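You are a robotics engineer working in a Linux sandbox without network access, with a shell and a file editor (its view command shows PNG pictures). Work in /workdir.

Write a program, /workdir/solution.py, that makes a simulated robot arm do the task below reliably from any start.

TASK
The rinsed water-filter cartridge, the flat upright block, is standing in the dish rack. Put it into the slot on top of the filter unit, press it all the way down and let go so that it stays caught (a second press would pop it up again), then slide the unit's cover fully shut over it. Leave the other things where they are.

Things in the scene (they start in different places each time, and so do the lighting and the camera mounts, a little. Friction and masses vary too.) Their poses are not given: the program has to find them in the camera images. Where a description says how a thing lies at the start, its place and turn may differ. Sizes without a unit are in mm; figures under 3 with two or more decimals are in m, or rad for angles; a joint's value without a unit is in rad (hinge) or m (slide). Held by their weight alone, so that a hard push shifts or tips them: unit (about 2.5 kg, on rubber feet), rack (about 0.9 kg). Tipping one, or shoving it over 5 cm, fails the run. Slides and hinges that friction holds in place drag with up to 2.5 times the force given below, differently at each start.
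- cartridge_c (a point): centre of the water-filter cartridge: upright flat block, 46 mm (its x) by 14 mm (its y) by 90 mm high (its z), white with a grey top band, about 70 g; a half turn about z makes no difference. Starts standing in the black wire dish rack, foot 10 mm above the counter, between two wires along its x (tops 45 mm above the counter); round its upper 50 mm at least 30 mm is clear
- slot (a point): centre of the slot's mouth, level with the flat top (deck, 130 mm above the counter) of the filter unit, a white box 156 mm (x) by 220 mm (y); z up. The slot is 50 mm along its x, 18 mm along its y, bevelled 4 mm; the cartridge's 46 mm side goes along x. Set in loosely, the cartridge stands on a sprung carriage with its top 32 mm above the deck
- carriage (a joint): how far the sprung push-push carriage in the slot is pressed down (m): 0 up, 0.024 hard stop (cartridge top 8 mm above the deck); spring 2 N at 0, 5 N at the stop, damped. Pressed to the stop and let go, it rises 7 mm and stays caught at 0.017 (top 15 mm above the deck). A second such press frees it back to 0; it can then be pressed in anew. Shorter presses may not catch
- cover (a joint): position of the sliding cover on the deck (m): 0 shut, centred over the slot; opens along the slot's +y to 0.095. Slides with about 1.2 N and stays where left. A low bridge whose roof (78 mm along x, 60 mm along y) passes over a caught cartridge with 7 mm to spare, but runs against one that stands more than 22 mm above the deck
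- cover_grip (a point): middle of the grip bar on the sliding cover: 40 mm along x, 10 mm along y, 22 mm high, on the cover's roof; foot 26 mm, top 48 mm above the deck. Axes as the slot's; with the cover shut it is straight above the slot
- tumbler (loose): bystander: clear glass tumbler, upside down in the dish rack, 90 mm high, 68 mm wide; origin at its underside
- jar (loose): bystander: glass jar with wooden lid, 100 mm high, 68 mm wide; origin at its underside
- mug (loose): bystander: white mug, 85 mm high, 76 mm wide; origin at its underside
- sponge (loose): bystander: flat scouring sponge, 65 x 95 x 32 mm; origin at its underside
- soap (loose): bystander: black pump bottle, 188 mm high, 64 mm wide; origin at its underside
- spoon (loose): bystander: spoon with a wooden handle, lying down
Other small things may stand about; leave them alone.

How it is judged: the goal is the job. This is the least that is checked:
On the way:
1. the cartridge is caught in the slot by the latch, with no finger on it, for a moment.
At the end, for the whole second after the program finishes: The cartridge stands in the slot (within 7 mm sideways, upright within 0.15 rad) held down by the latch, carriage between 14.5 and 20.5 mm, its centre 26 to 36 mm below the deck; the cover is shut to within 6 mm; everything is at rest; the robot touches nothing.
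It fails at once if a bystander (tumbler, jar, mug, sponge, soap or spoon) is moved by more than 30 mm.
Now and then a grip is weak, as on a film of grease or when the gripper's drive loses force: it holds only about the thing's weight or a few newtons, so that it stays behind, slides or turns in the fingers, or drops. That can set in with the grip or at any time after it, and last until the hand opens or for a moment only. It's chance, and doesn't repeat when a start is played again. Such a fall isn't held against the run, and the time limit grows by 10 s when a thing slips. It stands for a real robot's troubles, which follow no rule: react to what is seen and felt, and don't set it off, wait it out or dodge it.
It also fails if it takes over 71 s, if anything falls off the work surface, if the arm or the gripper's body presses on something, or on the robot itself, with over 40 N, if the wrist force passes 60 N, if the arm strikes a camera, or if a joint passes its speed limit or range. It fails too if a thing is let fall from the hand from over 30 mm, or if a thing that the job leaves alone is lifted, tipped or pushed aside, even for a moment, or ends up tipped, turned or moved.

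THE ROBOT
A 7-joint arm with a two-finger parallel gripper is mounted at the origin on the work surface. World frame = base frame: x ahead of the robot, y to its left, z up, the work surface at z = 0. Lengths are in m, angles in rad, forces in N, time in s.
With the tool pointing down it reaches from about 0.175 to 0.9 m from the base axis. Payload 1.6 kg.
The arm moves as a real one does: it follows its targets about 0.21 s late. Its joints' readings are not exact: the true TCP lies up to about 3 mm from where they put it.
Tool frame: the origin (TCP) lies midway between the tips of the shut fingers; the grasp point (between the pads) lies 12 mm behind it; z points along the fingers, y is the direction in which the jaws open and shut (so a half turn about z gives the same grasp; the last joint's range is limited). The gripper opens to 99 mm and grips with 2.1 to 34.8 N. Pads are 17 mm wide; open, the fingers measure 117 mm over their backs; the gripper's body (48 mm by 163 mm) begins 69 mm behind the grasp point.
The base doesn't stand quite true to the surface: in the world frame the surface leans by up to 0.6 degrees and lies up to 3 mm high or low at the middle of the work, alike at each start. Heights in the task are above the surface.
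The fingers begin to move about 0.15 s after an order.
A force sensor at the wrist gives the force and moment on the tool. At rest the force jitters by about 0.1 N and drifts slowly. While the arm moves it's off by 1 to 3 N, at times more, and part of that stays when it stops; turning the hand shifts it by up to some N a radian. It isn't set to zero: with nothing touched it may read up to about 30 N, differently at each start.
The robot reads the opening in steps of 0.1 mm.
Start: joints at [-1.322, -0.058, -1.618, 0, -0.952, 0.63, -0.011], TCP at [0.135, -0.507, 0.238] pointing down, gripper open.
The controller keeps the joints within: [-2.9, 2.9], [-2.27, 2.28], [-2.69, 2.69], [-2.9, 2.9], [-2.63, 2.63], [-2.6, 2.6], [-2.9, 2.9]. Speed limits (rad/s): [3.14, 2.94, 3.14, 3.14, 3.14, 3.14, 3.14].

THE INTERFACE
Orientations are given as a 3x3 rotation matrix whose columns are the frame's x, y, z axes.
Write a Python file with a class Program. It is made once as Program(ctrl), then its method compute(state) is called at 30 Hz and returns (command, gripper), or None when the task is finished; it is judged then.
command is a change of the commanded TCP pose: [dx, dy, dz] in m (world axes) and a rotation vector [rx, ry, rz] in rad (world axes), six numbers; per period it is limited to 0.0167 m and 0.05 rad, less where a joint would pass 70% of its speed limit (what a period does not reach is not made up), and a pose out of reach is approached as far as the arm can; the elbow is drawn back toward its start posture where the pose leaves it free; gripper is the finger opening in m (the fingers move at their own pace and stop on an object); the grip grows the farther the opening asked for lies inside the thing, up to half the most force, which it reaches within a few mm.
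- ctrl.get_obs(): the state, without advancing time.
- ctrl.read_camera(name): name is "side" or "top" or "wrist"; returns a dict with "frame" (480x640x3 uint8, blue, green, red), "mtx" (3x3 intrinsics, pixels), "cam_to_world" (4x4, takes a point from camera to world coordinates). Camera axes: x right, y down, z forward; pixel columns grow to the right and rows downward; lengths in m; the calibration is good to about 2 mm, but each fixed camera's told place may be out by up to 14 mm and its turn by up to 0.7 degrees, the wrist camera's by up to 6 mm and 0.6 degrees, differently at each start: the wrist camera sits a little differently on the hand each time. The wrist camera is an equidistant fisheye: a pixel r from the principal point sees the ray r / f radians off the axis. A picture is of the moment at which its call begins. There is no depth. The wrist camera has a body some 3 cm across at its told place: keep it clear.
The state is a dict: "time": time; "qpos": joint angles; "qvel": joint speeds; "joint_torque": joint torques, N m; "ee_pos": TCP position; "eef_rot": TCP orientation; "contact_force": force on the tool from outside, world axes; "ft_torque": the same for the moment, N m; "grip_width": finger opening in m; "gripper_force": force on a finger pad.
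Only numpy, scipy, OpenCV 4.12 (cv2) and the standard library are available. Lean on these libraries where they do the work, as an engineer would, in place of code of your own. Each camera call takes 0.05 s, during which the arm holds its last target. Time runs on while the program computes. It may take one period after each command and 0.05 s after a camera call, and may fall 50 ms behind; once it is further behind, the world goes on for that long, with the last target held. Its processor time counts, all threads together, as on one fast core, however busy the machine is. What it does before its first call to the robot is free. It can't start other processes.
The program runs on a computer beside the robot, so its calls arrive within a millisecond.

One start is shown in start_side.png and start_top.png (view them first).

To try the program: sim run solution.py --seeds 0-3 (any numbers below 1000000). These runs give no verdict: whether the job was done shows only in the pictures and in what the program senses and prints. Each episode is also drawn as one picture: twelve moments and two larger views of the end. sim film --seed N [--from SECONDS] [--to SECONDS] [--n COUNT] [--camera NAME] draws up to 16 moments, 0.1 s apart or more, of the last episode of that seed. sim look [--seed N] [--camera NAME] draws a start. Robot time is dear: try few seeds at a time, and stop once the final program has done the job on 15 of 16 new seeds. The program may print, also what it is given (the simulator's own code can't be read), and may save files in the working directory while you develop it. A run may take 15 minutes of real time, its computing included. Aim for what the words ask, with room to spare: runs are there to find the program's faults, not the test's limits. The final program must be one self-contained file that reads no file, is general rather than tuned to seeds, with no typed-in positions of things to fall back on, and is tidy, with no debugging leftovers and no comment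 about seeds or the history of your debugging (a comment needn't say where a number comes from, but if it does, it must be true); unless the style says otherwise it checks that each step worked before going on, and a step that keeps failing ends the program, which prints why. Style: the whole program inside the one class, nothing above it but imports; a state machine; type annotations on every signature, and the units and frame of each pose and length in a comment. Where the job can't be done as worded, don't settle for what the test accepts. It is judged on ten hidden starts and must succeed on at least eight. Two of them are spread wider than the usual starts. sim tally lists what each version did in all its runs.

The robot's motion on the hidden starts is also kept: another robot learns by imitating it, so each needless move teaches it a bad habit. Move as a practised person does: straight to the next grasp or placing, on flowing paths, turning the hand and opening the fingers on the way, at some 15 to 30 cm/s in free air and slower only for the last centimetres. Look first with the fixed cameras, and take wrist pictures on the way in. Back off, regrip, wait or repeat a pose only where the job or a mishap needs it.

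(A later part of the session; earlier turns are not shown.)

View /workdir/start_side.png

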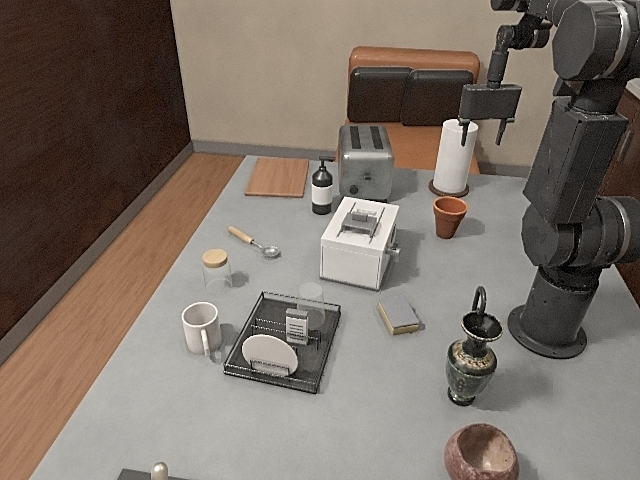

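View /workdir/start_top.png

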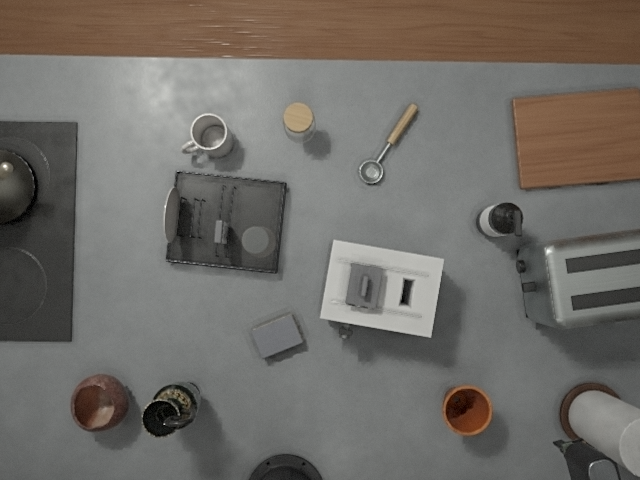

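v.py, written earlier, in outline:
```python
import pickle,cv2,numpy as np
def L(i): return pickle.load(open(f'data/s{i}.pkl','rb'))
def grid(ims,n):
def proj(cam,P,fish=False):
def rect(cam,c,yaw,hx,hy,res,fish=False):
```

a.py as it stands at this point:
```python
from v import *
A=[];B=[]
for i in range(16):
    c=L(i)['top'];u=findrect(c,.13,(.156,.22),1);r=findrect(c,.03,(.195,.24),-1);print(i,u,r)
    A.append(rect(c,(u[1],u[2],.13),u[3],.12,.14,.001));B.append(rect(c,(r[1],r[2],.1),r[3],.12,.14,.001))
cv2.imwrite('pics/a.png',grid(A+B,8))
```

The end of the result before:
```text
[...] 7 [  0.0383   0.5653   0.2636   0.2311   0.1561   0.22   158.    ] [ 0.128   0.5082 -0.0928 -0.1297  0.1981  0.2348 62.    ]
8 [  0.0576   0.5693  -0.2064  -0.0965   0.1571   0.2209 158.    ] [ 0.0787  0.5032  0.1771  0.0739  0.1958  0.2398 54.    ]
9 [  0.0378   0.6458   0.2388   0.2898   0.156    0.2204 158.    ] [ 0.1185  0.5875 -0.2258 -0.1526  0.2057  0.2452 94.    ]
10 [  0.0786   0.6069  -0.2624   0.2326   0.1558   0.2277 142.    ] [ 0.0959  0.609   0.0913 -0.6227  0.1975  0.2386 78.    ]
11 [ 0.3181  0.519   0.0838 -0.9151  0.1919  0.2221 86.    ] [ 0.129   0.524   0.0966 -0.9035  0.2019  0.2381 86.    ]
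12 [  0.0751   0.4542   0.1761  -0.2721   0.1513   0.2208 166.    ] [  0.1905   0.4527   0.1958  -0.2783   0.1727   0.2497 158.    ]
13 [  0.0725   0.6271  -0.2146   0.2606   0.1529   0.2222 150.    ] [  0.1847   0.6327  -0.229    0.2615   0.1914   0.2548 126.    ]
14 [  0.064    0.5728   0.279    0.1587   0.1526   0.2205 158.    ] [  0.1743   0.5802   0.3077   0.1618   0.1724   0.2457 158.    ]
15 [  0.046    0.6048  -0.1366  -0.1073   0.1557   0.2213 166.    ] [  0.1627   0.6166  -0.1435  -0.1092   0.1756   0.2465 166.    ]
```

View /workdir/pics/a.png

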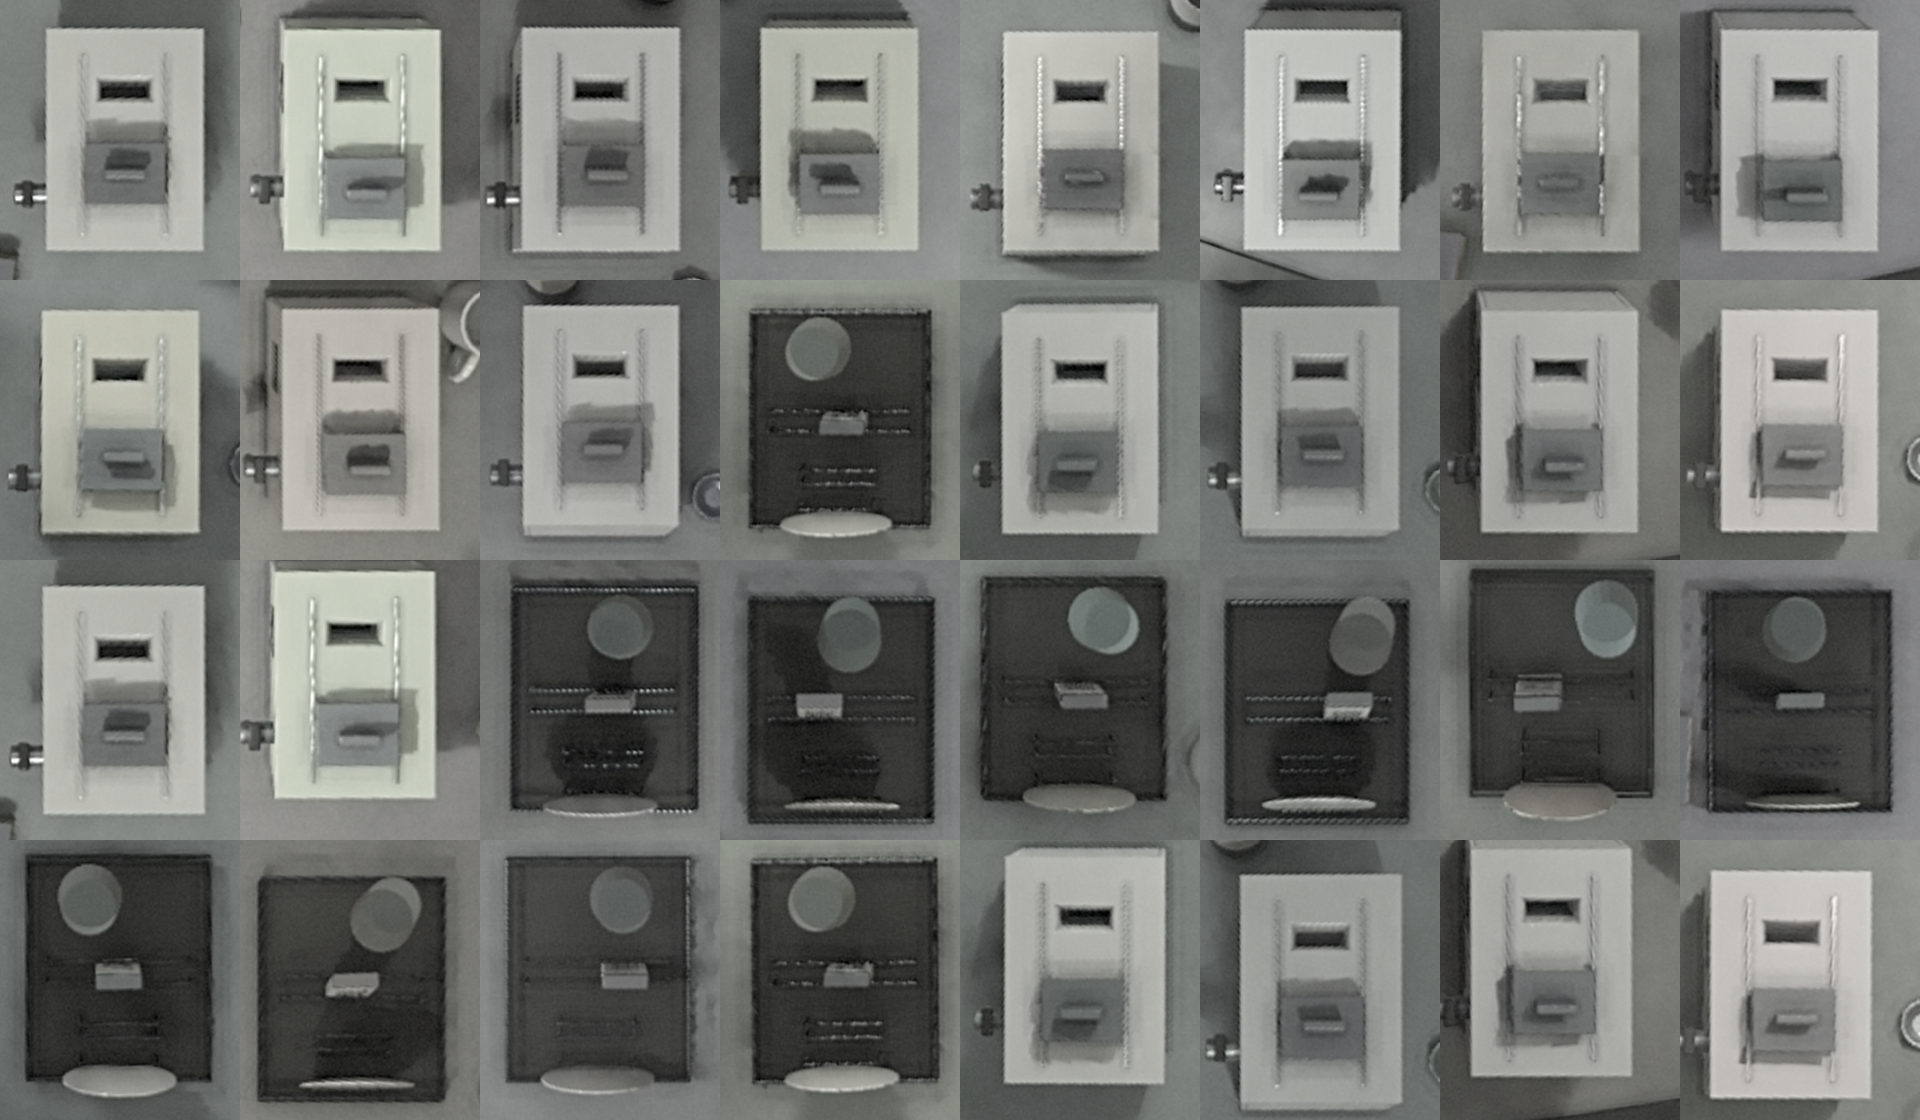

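```bash
cd /workdir; cat >> v.py <<'E'
def findrect(cam,c,half,size,yaws,sign,res,fish=False,cap=.25):
    # c centre, half = half extents of search in world axes
    R=np.hypot(*half)+.5*np.hypot(*size); n=int(R/res)
    g=np.log(cv2.cvtColor(rect(cam,c,0,n*res+1e-9,n*res+1e-9,res,fish),cv2.COLOR_BGR2GRAY).astype(np.float32)+10)
    g=cv2.GaussianBlur(g,(0,0),.7)
    a,b=[int(round(s/2/res)) for s in size]; best=(-9,)
    for y in yaws:
        M=cv2.getRotationMatrix2D((n,n),np.degrees(y),1)
        r=cv2.warpAffine(g,M,g.shape,borderMode=cv2.BORDER_REPLICATE)
        gx=cv2.blur(np.clip(cv2.Sobel(r,-1,1,0,ksize=1,scale=sign/cap),-1,1),(1,2*b+1))
        gy=cv2.blur(np.clip(cv2.Sobel(r,-1,0,1,ksize=1,scale=sign/cap),-1,1),(2*a+1,1))
        S=[gx[b:-b,:-2*a],-gx[b:-b,2*a:],gy[:-2*b,a:-a],-gy[2*b:,a:-a]]
        s=sum(S)/8+np.minimum.reduce(S)/2
        _,m,_,(i,j)=cv2.minMaxLoc(s)
        if m>best[0]:
            u,v=(i+a-n)*res,(j+b-n)*res
            best=(m,c[0]+u*np.cos(y)-v*np.sin(y),c[1]+u*np.sin(y)+v*np.cos(y),y)
    return np.array(best)
E
cat > a.py <<'E'
from v import *
import time
cv2.setNumThreads(1)
A=[];B=[]
for i in range(16):
    t=time.time();Y=np.radians(np.arange(-90,90,3))
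    c=L(i)['top'];u=findrect(c,(.5,0,.13),(.3,.3),(.156,.22),Y,1,.004,cap=.15);r=findrect(c,(.5,0,.03),(.3,.3),(.196,.238),Y,-1,.004)
    k=findrect(c,(r[1],r[2],.1),(.05,.02),(.046,.014),r[3]+np.radians(np.arange(-6,7,2)),1,.001,cap=.3)
    print(i,u,r,k,time.time()-t)
    A.append(rect(c,(u[1],u[2],.13),u[3],.12,.14,.001));B.append(cv2.rectangle(rect(c,(k[1],k[2],.1),k[3],.06,.07,.0005),(120-46,140-14),(120+46,140+14),(0,0,255)))
cv2.imwrite('pics/a.png',grid(A+B,8))
E
python3 a.py
```

View /workdir/pics/a.png

```text
0 [ 0.9778  0.5052 -0.0842  0.1571] [0.7545 0.4565 0.2609 0.1047] [0.7924 0.4799 0.2774 0.1047] 0.1302640438079834
1 [ 0.9725  0.5895  0.1796 -0.0524] [ 0.7961  0.4171 -0.1125  0.5236] [ 0.744   0.3908 -0.1289  0.5236] 0.1391160488128662
2 [ 0.9941  0.6167 -0.2104 -0.3142] [ 0.7832  0.421   0.0804 -0.3142] [ 0.6596  0.43    0.083  -0.2793] 0.13016295433044434
3 [ 0.9536  0.5342  0.1275 -0.2618] [ 0.9319  0.4642 -0.2264 -0.2618] [ 0.4819  0.4458 -0.206  -0.2618] 0.13187623023986816
4 [ 0.9611  0.5007 -0.2445 -0.2618] [ 0.802   0.6196  0.0904 -0.1571] [ 0.5288  0.6262  0.0983 -0.192 ] 0.13398313522338867
5 [ 0.9795  0.5004  0.2859 -0.3142] [ 0.853   0.5641 -0.244   0.2094] [ 0.6782  0.5874 -0.2237  0.2094] 0.12782979011535645
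6 [ 0.9648  0.4558 -0.1522 -0.1047] [0.891 0.468 0.244 0.   ] [0.8762 0.444  0.237  0.    ] 0.12774968147277832
7 [0.9671 0.5627 0.2628 0.2094] [ 0.8772  0.5103 -0.0936 -0.1047] [ 0.9407  0.5084 -0.0924 -0.1047] 0.12828540802001953
8 [ 0.979   0.571  -0.2045 -0.1047] [0.7709 0.5028 0.1764 0.0524] [0.5434 0.5005 0.1622 0.0524] 0.1272432804107666
9 [0.9529 0.6474 0.2383 0.2618] [ 0.9465  0.5854 -0.2282 -0.1571] [ 0.3533  0.5772 -0.2157 -0.1571] 0.1425786018371582
10 [ 0.9525  0.6091 -0.2631  0.2094] [ 0.8305  0.6082  0.0945 -0.6283] [ 0.6323  0.63    0.0786 -0.6283] 0.1299746036529541
11 [ 0.9714  0.4381 -0.2774 -0.2618] [ 0.7079  0.5182  0.0919 -0.8901] [ 0.4471  0.5253  0.0891 -0.7854] 0.13427066802978516
12 [ 0.9772  0.4525  0.1784 -0.2618] [ 0.8264  0.5249 -0.1985  0.1047] [ 0.8081  0.544  -0.2002  0.0698] 0.14557528495788574
13 [ 0.9871  0.6278 -0.2142  0.2618] [0.3041 0.5635 0.2057 0.3142] [0.5824 0.5535 0.2108 0.3142] 0.13019490242004395
14 [0.8867 0.5726 0.2828 0.1571] [ 0.964   0.5109 -0.2108  0.5236] [ 0.7918  0.5149 -0.21    0.4538] 0.12618279457092285
15 [ 0.9788  0.6024 -0.1354 -0.1047] [0.5445 0.612  0.208  0.    ] [ 0.5128  0.6342  0.1996 -0.1047] 0.12094879150390625
```

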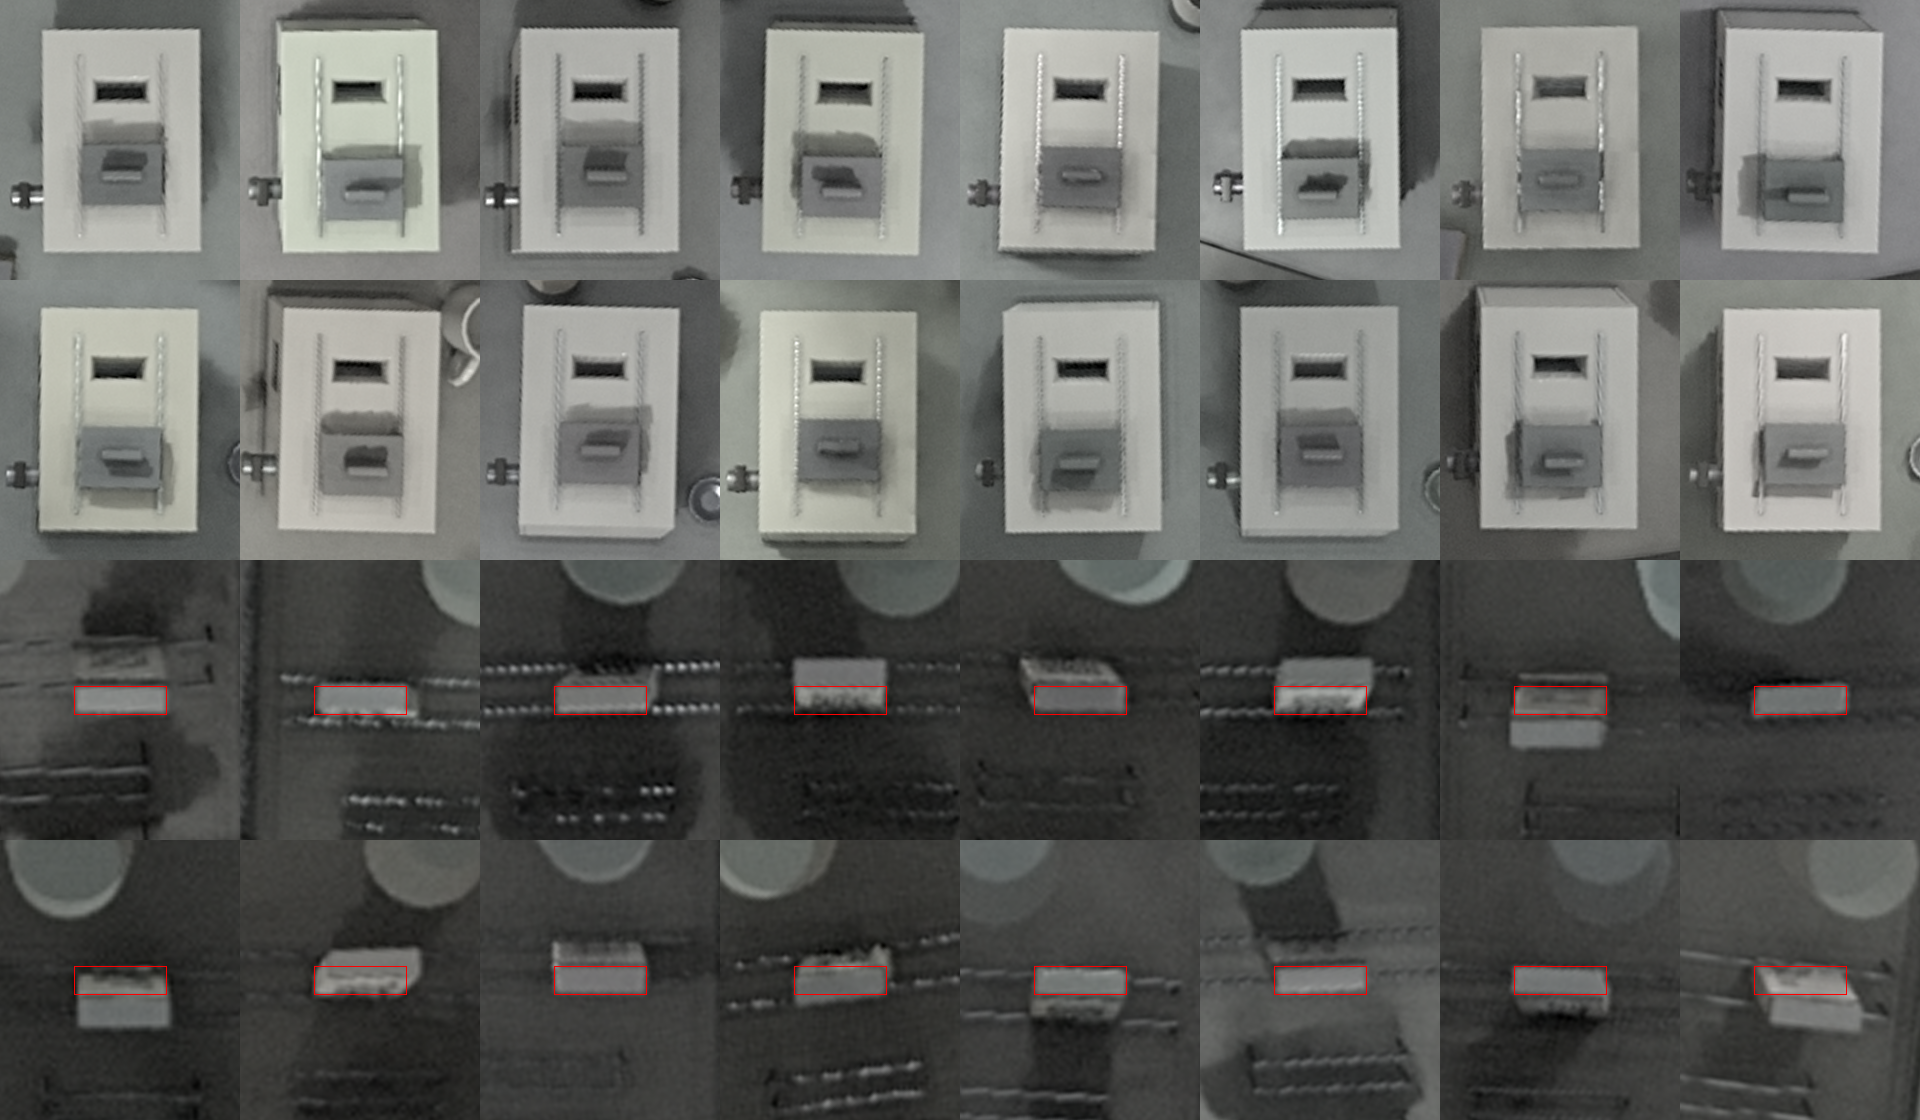

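```bash
cd /workdir; (cat v.py; cat <<'E'
from scipy.spatial.transform import Rotation as Ro
class Program:
    def __init__(s,c): s.c=c; s.g=s.run(); s.pics=[]; s.log=[]
    def compute(s,st):
        s.st=st; return next(s.g,None)
    def go(s,p,yaw,w,T,every=6):
        R=np.array([[-np.sin(yaw),np.cos(yaw),0],[np.cos(yaw),np.sin(yaw),0],[0,0,-1]])
        p0,R0=s.p.copy(),s.R.copy(); rv=Ro.from_matrix(R@R0.T).as_rotvec(); n=int(T*30)
        for i in range(1,n+1):
            a=i/n;a=a*a*(3-2*a); pn=p0+a*(p-p0); Rn=Ro.from_rotvec(a*rv).as_matrix()@R0
            cmd=np.r_[pn-s.p,Ro.from_matrix(Rn@s.R.T).as_rotvec()]; s.p,s.R=pn,Rn
            s.log.append((s.st,pn,Rn))
            if i%every==0:
                o=s.c.get_obs(); s.pics.append((o,s.c.read_camera('wrist')))
            yield cmd,w
    def run(s):
        s.p=s.st['ee_pos'].copy(); s.R=s.st['eef_rot'].copy()
        Y=np.radians(np.arange(-90,90,3))
        c=s.c.read_camera('top');u=findrect(c,(.5,0,.13),(.3,.3),(.156,.22),Y,1,.004,cap=.15);r=findrect(c,(.5,0,.03),(.3,.3),(.196,.238),Y,-1,.004)
        k=findrect(c,(r[1],r[2],.1),(.05,.02),(.046,.014),r[3]+np.radians(np.arange(-6,7,2)),1,.001,cap=.3)
        yield from s.go(np.r_[k[1:3],.24],r[3],.099,3.5,10)
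        yield from s.go(np.r_[k[1:3],.125],r[3],.075,1)
        yield from s.go(np.r_[k[1:3],.125],r[3],.075,.6,18)
        yield from s.go(np.r_[k[1:3],.26],r[3],.046,1,30)
        sl=u[1:3]-.05*np.array([-np.sin(u[3]),np.cos(u[3])])
        yield from s.go(np.r_[sl,.26],u[3],.046,2,10)
        yield from s.go(np.r_[sl,.17],u[3],0,1,10)
        yield from s.go(np.r_[sl,.17],u[3],0,.8,24)
        key=int(abs(c['cam_to_world'][0,3])*1e9)%1000000
        pickle.dump(dict(pics=s.pics,log=s.log,u=u,r=r,k=k,top=c,top2=s.c.read_camera('top'),side2=s.c.read_camera('side')),open(f'data/f_{key}.pkl','wb'));print('key',key)
E
) > fly.py
for s in 13 3 6 11; do sim run fly.py --seeds $s | tee /tmp/o; mv data/f_$(grep -oP 'key \K\d+' /tmp/o).pkl data/f$s.pkl; done
cat > a.py <<'E'
from v import *
A=[]
for s in (13,3,6,11):
    d=pickle.load(open(f'data/f{s}.pkl','rb'));A+=[d['pics'][i][1]['frame'] for i in (10,15,-1)]
cv2.imwrite('pics/a.png',grid(A,3))
for st,p,R in d['log'][::6]: print(round(st['time'],3),p,(st['ee_pos']-p)*1e3,st['contact_force'].round(1),st['grip_width'],st['qpos'].round(2))
for o,c in d['pics'][::3]:
    T=np.eye(4);T[:3,:3]=o['eef_rot'];T[:3,3]=o['ee_pos'];print((np.linalg.inv(T)@c['cam_to_world'])[:3,2:].T.ravel())
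E
python3 a.py
```

View /workdir/pics/a.png

```text
seed 13: ran (12.78 s, 0.08 s of it while the program computed)
  peaks (forces smoothed over 0.04 s; joint_speed as a share of its limit): {'wrist_N': 0.75, 'joint_speed': 0.31}
  printed:
    key 925556
seed 13 drawn, picture: /workdir/pics/film_17_13.png
1 run
seed 3: ran (12.78 s, 0.08 s of it while the program computed)
  peaks (forces smoothed over 0.04 s; joint_speed as a share of its limit): {'wrist_N': 0.52, 'joint_speed': 0.19}
  printed:
    key 140500
seed 3 drawn, picture: /workdir/pics/film_18_3.png
1 run
seed 6: ran (12.78 s, 0.08 s of it while the program computed)
  peaks (forces smoothed over 0.04 s; joint_speed as a share of its limit): {'wrist_N': 0.73, 'joint_speed': 0.36}
  printed:
    key 441270
seed 6 drawn, picture: /workdir/pics/film_19_6.png
1 run
seed 11: ran (12.77 s, 0.07 s of it while the program computed)
  peaks (forces smoothed over 0.04 s; joint_speed as a share of its limit): {'wrist_N': 0.66, 'joint_speed': 0.39}
  printed:
    key 350020
seed 11 drawn, picture: /workdir/pics/film_20_11.png
1 run
0.0 [ 0.135  -0.5071  0.2385] [-0.1056 -0.1612 -0.0004] [-3.4  2.2 -2.7] 0.09912 [-1.32 -0.06 -1.62  0.   -0.95  0.63 -0.01]
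0.325 [ 0.1398 -0.4997  0.2385] [-4.7968 -7.538   0.3267] [-3.5  2.  -2.6] 0.099015 [-1.32 -0.06 -1.62  0.   -0.95  0.63 -0.01]
0.575 [ 0.1513 -0.4821  0.2385] [-10.6083 -16.221    0.1041] [-3.4  2.3 -2.9] 0.099015 [-1.31 -0.08 -1.63  0.   -0.96  0.63  0.02]
0.775 [ 0.1686 -0.4557  0.2386] [-18.2912 -28.3433  -0.0812] [-3.1  2.  -2.8] 0.099015 [-1.28 -0.1  -1.66  0.   -0.97  0.62  0.08]
1.025 [ 0.1907 -0.4219  0.2387] [-22.3122 -34.7539   0.5087] [-3.7  1.7 -2.4] 0.099015 [-1.23 -0.16 -1.7   0.   -0.99  0.6   0.18]
1.275 [ 0.2169 -0.382   0.2388] [-22.9615 -35.9037   0.1456] [-3.4  3.  -2.9] 0.099015 [-1.15 -0.23 -1.76  0.   -1.02  0.59  0.33]
1.475 [ 0.2461 -0.3373  0.2389] [-31.2661 -49.0328   0.4961] [-3.4  1.3 -3.1] 0.099015 [-1.08 -0.28 -1.8   0.   -1.04  0.58  0.47]
1.725 [ 0.2777 -0.2891  0.239 ] [-29.794  -46.6501   0.6551] [-3.6  2.  -2.4] 0.099015 [-0.95 -0.34 -1.85  0.   -1.07  0.57  0.69]
1.925 [ 0.3106 -0.2389  0.2391] [-36.3246 -57.1781   0.4048] [-3.7  1.5 -3.2] 0.099015 [-0.84 -0.38 -1.87  0.   -1.08  0.56  0.88]
2.175 [ 0.344  -0.1878  0.2393] [-34.3699 -54.0767   0.6792] [-3.5  1.5 -3.2] 0.099015 [-0.68 -0.41 -1.89  0.   -1.1   0.56  1.14]
2.425 [ 0.3771 -0.1373  0.2394] [-30.0401 -46.4464   0.1552] [-3.2  2.2 -1.7] 0.099015 [-0.5  -0.41 -1.89  0.   -1.1   0.56  1.43]
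2.625 [ 0.4089 -0.0887  0.2395] [-35.6104 -54.4574   0.1615] [-4.6  1.5 -2.2] 0.099015 [-0.38 -0.39 -1.88  0.   -1.09  0.56  1.63]
2.875 [ 0.4386 -0.0433  0.2397] [-29.2557 -44.9611   0.0738] [-3.6  1.8 -2.6] 0.099015 [-0.23 -0.34 -1.84  0.   -1.07  0.57  1.89]
3.075 [ 0.4653 -0.0025  0.2398] [-31.4924 -47.7845   0.337 ] [-3.5  2.  -1.8] 0.099015 [-0.13 -0.29 -1.81  0.   -1.05  0.58  2.06]
3.325 [0.4882 0.0324 0.2399] [-25.384 -37.785  -0.28 ] [-3.3  2.  -3. ] 0.099015 [-0.02 -0.22 -1.75  0.   -1.02  0.59  2.25]
3.575 [0.5063 0.0601 0.2399] [-17.627  -26.1334   0.2495] [-3.9  2.1 -2.3] 0.099015 [ 0.06 -0.15 -1.69  0.   -0.99  0.61  2.41]
3.775 [0.5188 0.0793 0.24  ] [-15.8566 -22.6416  -0.2118] [-3.5  2.6 -2.9] 0.099015 [ 0.1  -0.11 -1.66  0.   -0.97  0.62  2.5 ]
4.025 [0.5248 0.0885 0.24  ] [-7.2414 -9.8253 -0.2162] [-3.4  2.7 -2.5] 0.099015 [ 0.14 -0.06 -1.62  0.   -0.96  0.63  2.58]
4.225 [0.5253 0.0891 0.2344] [-1.9946 -2.6532  5.5982] [-3.7  2.6 -2.4] 0.099015 [ 0.15 -0.04 -1.6   0.   -0.95  0.64  2.61]
4.475 [0.5253 0.0891 0.2102] [ 0.1285 -0.4237 23.6062] [-3.6  2.7 -1.9] 0.075915 [ 0.16 -0.04 -1.61  0.   -0.94  0.63  2.62]
4.725 [0.5253 0.0891 0.1768] [-0.4159 -0.254  32.0876] [-4.3  2.4 -2.9] 0.07497000000000001 [ 0.16 -0.02 -1.64  0.   -0.93  0.6   2.62]
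4.975 [0.5253 0.0891 0.1452] [-0.5137 -0.1706 30.8421] [-3.8  1.2 -2.4] 0.07497000000000001 [ 0.16 -0.   -1.69  0.   -0.9   0.56  2.62]
5.225 [0.5253 0.0891 0.1265] [-0.4886 -0.1992 19.0013] [-3.7  2.8 -3. ] 0.07497000000000001 [ 0.16  0.02 -1.73 -0.   -0.88  0.52  2.62]
5.475 [0.5253 0.0891 0.125 ] [-0.3396 -0.1744  3.0013] [-3.8  2.2 -2.8] 0.07497000000000001 [ 0.16  0.03 -1.75 -0.   -0.87  0.5   2.62]
5.675 [0.5253 0.0891 0.125 ] [ 0.3117 -0.0724  0.9914] [-3.7  2.4 -2.8] 0.07497000000000001 [ 0.16  0.03 -1.75 -0.   -0.86  0.5   2.62]
5.875 [0.5253 0.0891 0.125 ] [ 0.2467 -0.0833  0.5619] [-3.5  2.3 -2.4] 0.07497000000000001 [ 0.16  0.03 -1.75 -0.   -0.86  0.5   2.62]
6.125 [0.5253 0.0891 0.1316] [ 0.0739 -0.1105 -6.3973] [-3.6  2.2 -2.5] 0.07497000000000001 [ 0.16  0.04 -1.75 -0.   -0.86  0.5   2.62]
6.325 [0.5253 0.0891 0.16  ] [ -0.955   -0.2747 -30.0201] [-3.5  1.9 -3.5] 0.050295 [ 0.16  0.03 -1.74 -0.   -0.87  0.5   2.62]
6.525 [0.5253 0.0891 0.1992] [  0.1566  -0.0971 -42.6823] [-4.4  2.7 -3.3] 0.046095000000000004 [ 0.16  0.01 -1.71 -0.   -0.89  0.53  2.62]
6.725 [0.5253 0.0891 0.2363] [  0.8201   0.0504 -42.0244] [-3.1  2.9 -2.7] 0.04599 [ 0.16 -0.02 -1.66 -0.   -0.91  0.58  2.62]
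6.925 [0.5253 0.0891 0.2583] [  0.9195   0.0726 -27.6729] [-3.1  1.6 -1.7] 0.04599 [ 0.16 -0.03 -1.61 -0.   -0.94  0.62  2.62]
7.175 [0.524  0.0838 0.26  ] [ 1.8624  5.3045 -4.0806] [-4.1  2.3 -2.1] 0.04599 [ 0.16 -0.04 -1.57 -0.   -0.95  0.66  2.62]
7.375 [0.5178 0.0584 0.26  ] [ 6.0905 25.7844 -1.193 ] [-3.5  3.1 -3.2] 0.04599 [ 0.15 -0.05 -1.57 -0.   -0.96  0.66  2.6 ]
7.625 [0.5077 0.0163 0.26  ] [10.29   42.8529 -0.0852] [-4.1  2.9 -2.4] 0.04599 [ 0.1  -0.07 -1.59 -0.   -0.97  0.66  2.52]
7.875 [ 0.4948 -0.0373  0.26  ] [11.7974 48.5073  0.0832] [-4.2  1.4 -2. ] 0.04599 [ 0.01 -0.11 -1.62 -0.   -0.98  0.65  2.36]
8.075 [ 0.4802 -0.0976  0.26  ] [16.3429 66.1264  0.2792] [-4.2  2.3 -2.9] 0.04599 [-0.07 -0.13 -1.64 -0.   -0.99  0.64  2.2 ]
8.325 [ 0.4653 -0.1595  0.26  ] [15.3362 62.0481  0.4588] [-3.3  2.1 -2.9] 0.04599 [-0.21 -0.15 -1.66 -0.   -1.    0.64  1.97]
8.525 [ 0.4511 -0.2182  0.26  ] [16.0939 67.6949  0.1088] [-3.7  1.9 -3.5] 0.04599 [-0.32 -0.15 -1.66 -0.   -1.    0.64  1.77]
8.775 [ 0.439  -0.2685  0.26  ] [12.7797 55.6982 -0.0617] [-3.4  2.5 -2.2] 0.04599 [-0.45 -0.13 -1.64 -0.   -0.99  0.64  1.55]
9.025 [ 0.43   -0.3056  0.26  ] [ 8.0094 35.7125 -0.1001] [-4.1  0.7 -2.5] 0.04599 [-0.56 -0.09 -1.61 -0.   -0.98  0.65  1.36]
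9.225 [ 0.4255 -0.3244  0.26  ] [ 4.78   24.4501 -0.3058] [-3.5  1.4 -2.1] 0.04599 [-0.62 -0.06 -1.58 -0.   -0.97  0.66  1.25]
9.475 [ 0.4251 -0.3257  0.2556] [-0.1077  3.5333  3.8544] [-3.7  2.1 -2.9] 0.04599 [-0.66 -0.04 -1.56 -0.   -0.96  0.66  1.18]
9.675 [ 0.4251 -0.3257  0.2367] [ 0.3328  0.2296 20.0146] [-3.3  2.3 -2.1] 0.016800000000000002 [-0.66 -0.04 -1.57 -0.   -0.95  0.66  1.17]
9.925 [ 0.4251 -0.3257  0.2105] [ 0.124   0.0363 27.2441] [-3.9  1.8 -1.9] 0.00042 [-0.66 -0.03 -1.59 -0.   -0.94  0.64  1.17]
10.175 [ 0.4251 -0.3257  0.1858] [-0.2973  0.1913 22.2213] [-3.6  2.3 -2.4] 0.00042 [-0.66 -0.02 -1.64 -0.   -0.92  0.6   1.17]
10.375 [ 0.4251 -0.3257  0.1711] [ 0.1578 -0.2301 18.0492] [-3.8  2.4 -2.8] 0.00042 [-0.66 -0.01 -1.66 -0.   -0.91  0.57  1.17]
10.625 [ 0.4251 -0.3257  0.17  ] [-0.3258  0.1265  2.371 ] [-3.5  2.  -2.6] 0.00042 [-0.66  0.   -1.69 -0.   -0.9   0.55  1.17]
10.825 [ 0.4251 -0.3257  0.17  ] [ 0.2118 -0.2966  0.8618] [-3.5  2.2 -2.3] 0.00042 [-0.66  0.01 -1.69 -0.   -0.9   0.55  1.17]
11.025 [ 0.4251 -0.3257  0.17  ] [ 0.1378 -0.2368  0.4726] [-3.5  2.2 -2.5] 0.00042 [-0.66  0.01 -1.69 -0.   -0.9   0.55  1.17]
11.225 [ 0.4251 -0.3257  0.17  ] [ 0.0484 -0.1677  0.1838] [-3.6  2.  -2.4] 0.00042 [-0.66  0.01 -1.69 -0.   -0.9   0.55  1.17]
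[ 0.3053  0.0013  0.9522 -0.0827  0.0003 -0.1496]
[ 0.3053  0.0012  0.9522 -0.0827  0.0003 -0.1496]
[ 0.3053  0.0012  0.9522 -0.0827  0.0003 -0.1496]
[ 0.3053  0.0012  0.9522 -0.0827  0.0003 -0.1496]
[ 0.3053  0.0012  0.9522 -0.0827  0.0003 -0.1496]
[ 0.3053  0.0012  0.9522 -0.0827  0.0003 -0.1496]
[ 0.3053  0.0012  0.9522 -0.0827  0.0003 -0.1496]
[ 0.3053  0.0013  0.9522 -0.0827  0.0003 -0.1496]
[ 0.3053  0.0012  0.9522 -0.0827  0.0003 -0.1496]
```

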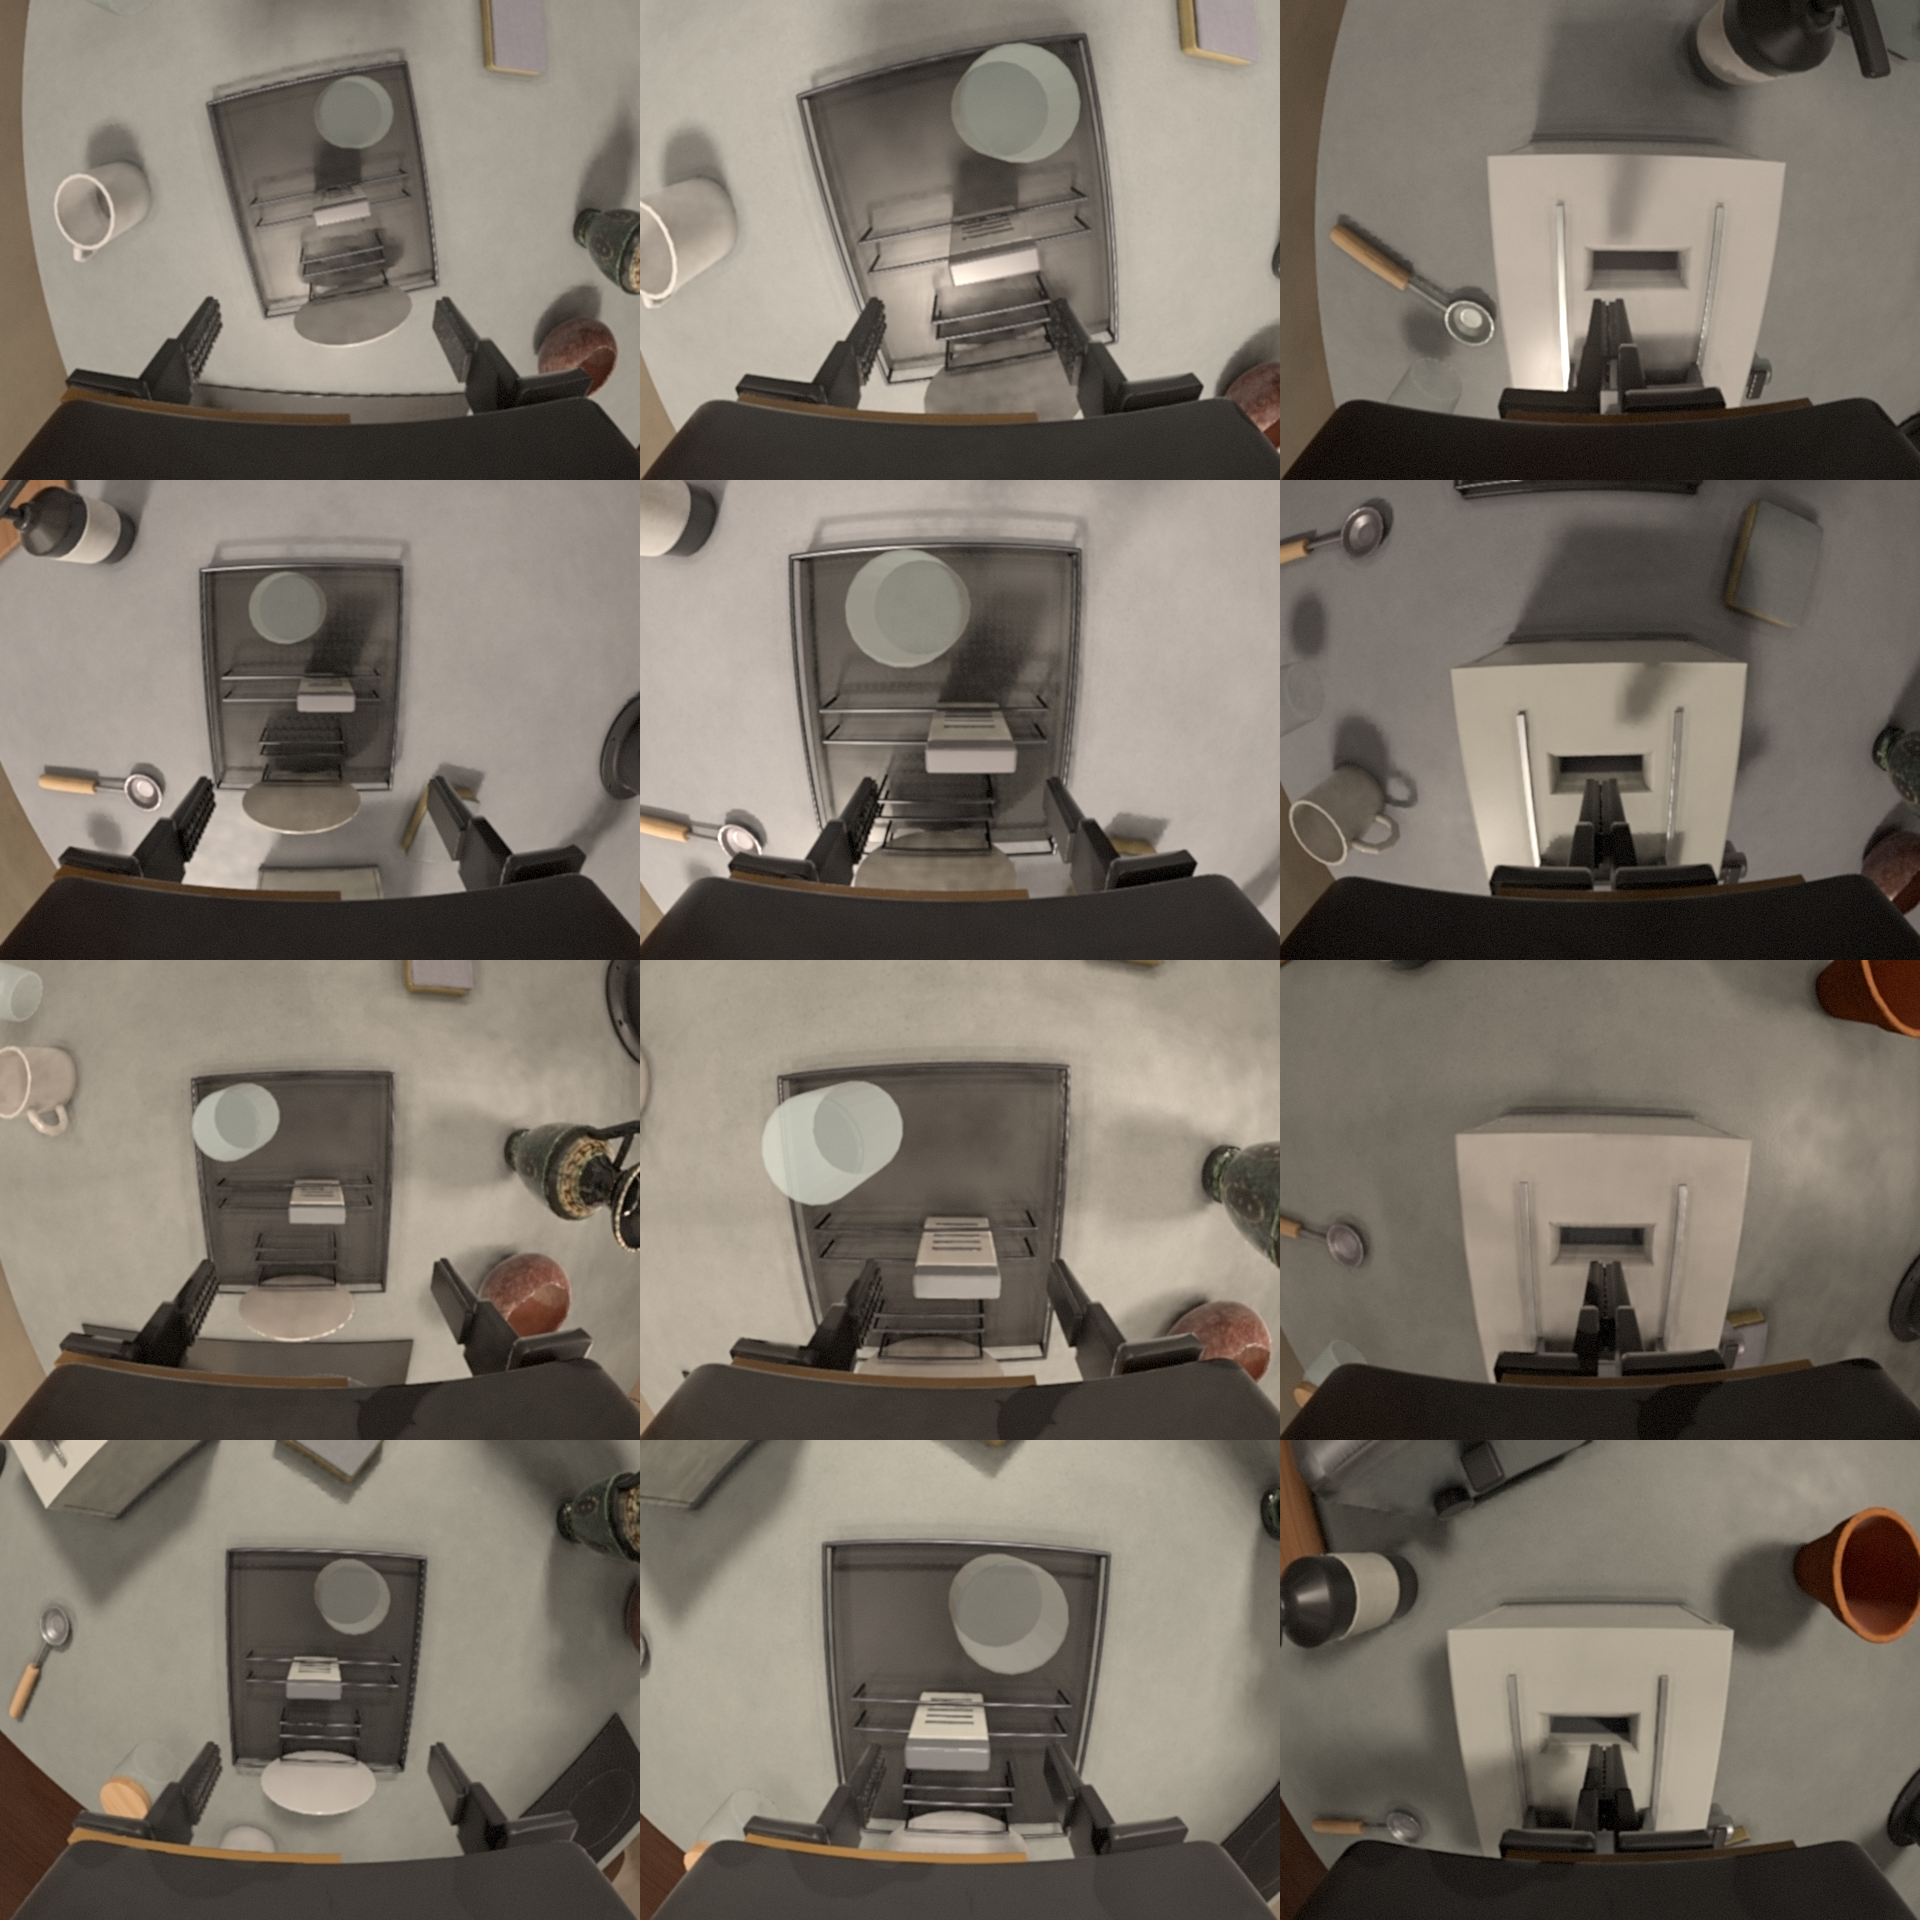

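```bash
cd /workdir; cat > a.py <<'E'
from v import *
A=[]
def F(s): return pickle.load(open(f'data/f{s}.pkl','rb'))
for i in (0,2,4,6):
    d=L(i);c=d['wrist'];st=d['st']
    for x0,sg in ((160,1),(400,-1)):
        im=cv2.resize(c['frame'][285:365,x0:x0+80],None,fx=6,fy=6,interpolation=cv2.INTER_CUBIC); im=cv2.convertScaleAbs(im,alpha=1.6)
        for P in ([0,.0495*sg,0],[-.005,.0495*sg,0],[-.0085,.0495*sg,0],[-.0085,.0585*sg,-.03],[.0085,.0495*sg,-.03]):
            u=proj(c,st['eef_rot']@P+st['ee_pos'],True); cv2.circle(im,tuple(((u-[x0,285]+.5)*6).astype(int)),3,(0,255,0),-1)
        A.append(im)
for s in (13,3,6,11):
    A.append(cv2.resize(F(s)['pics'][15][1]['frame'][200:360,250:410],None,fx=3,fy=3,interpolation=cv2.INTER_CUBIC))
for s in (13,3,6,11):
    A.append(cv2.resize(F(s)['pics'][-1][1]['frame'][220:380,250:410],None,fx=3,fy=3,interpolation=cv2.INTER_CUBIC))
cv2.imwrite('pics/a.png',grid(A,4))
E
python3 a.py
```

View /workdir/pics/a.png

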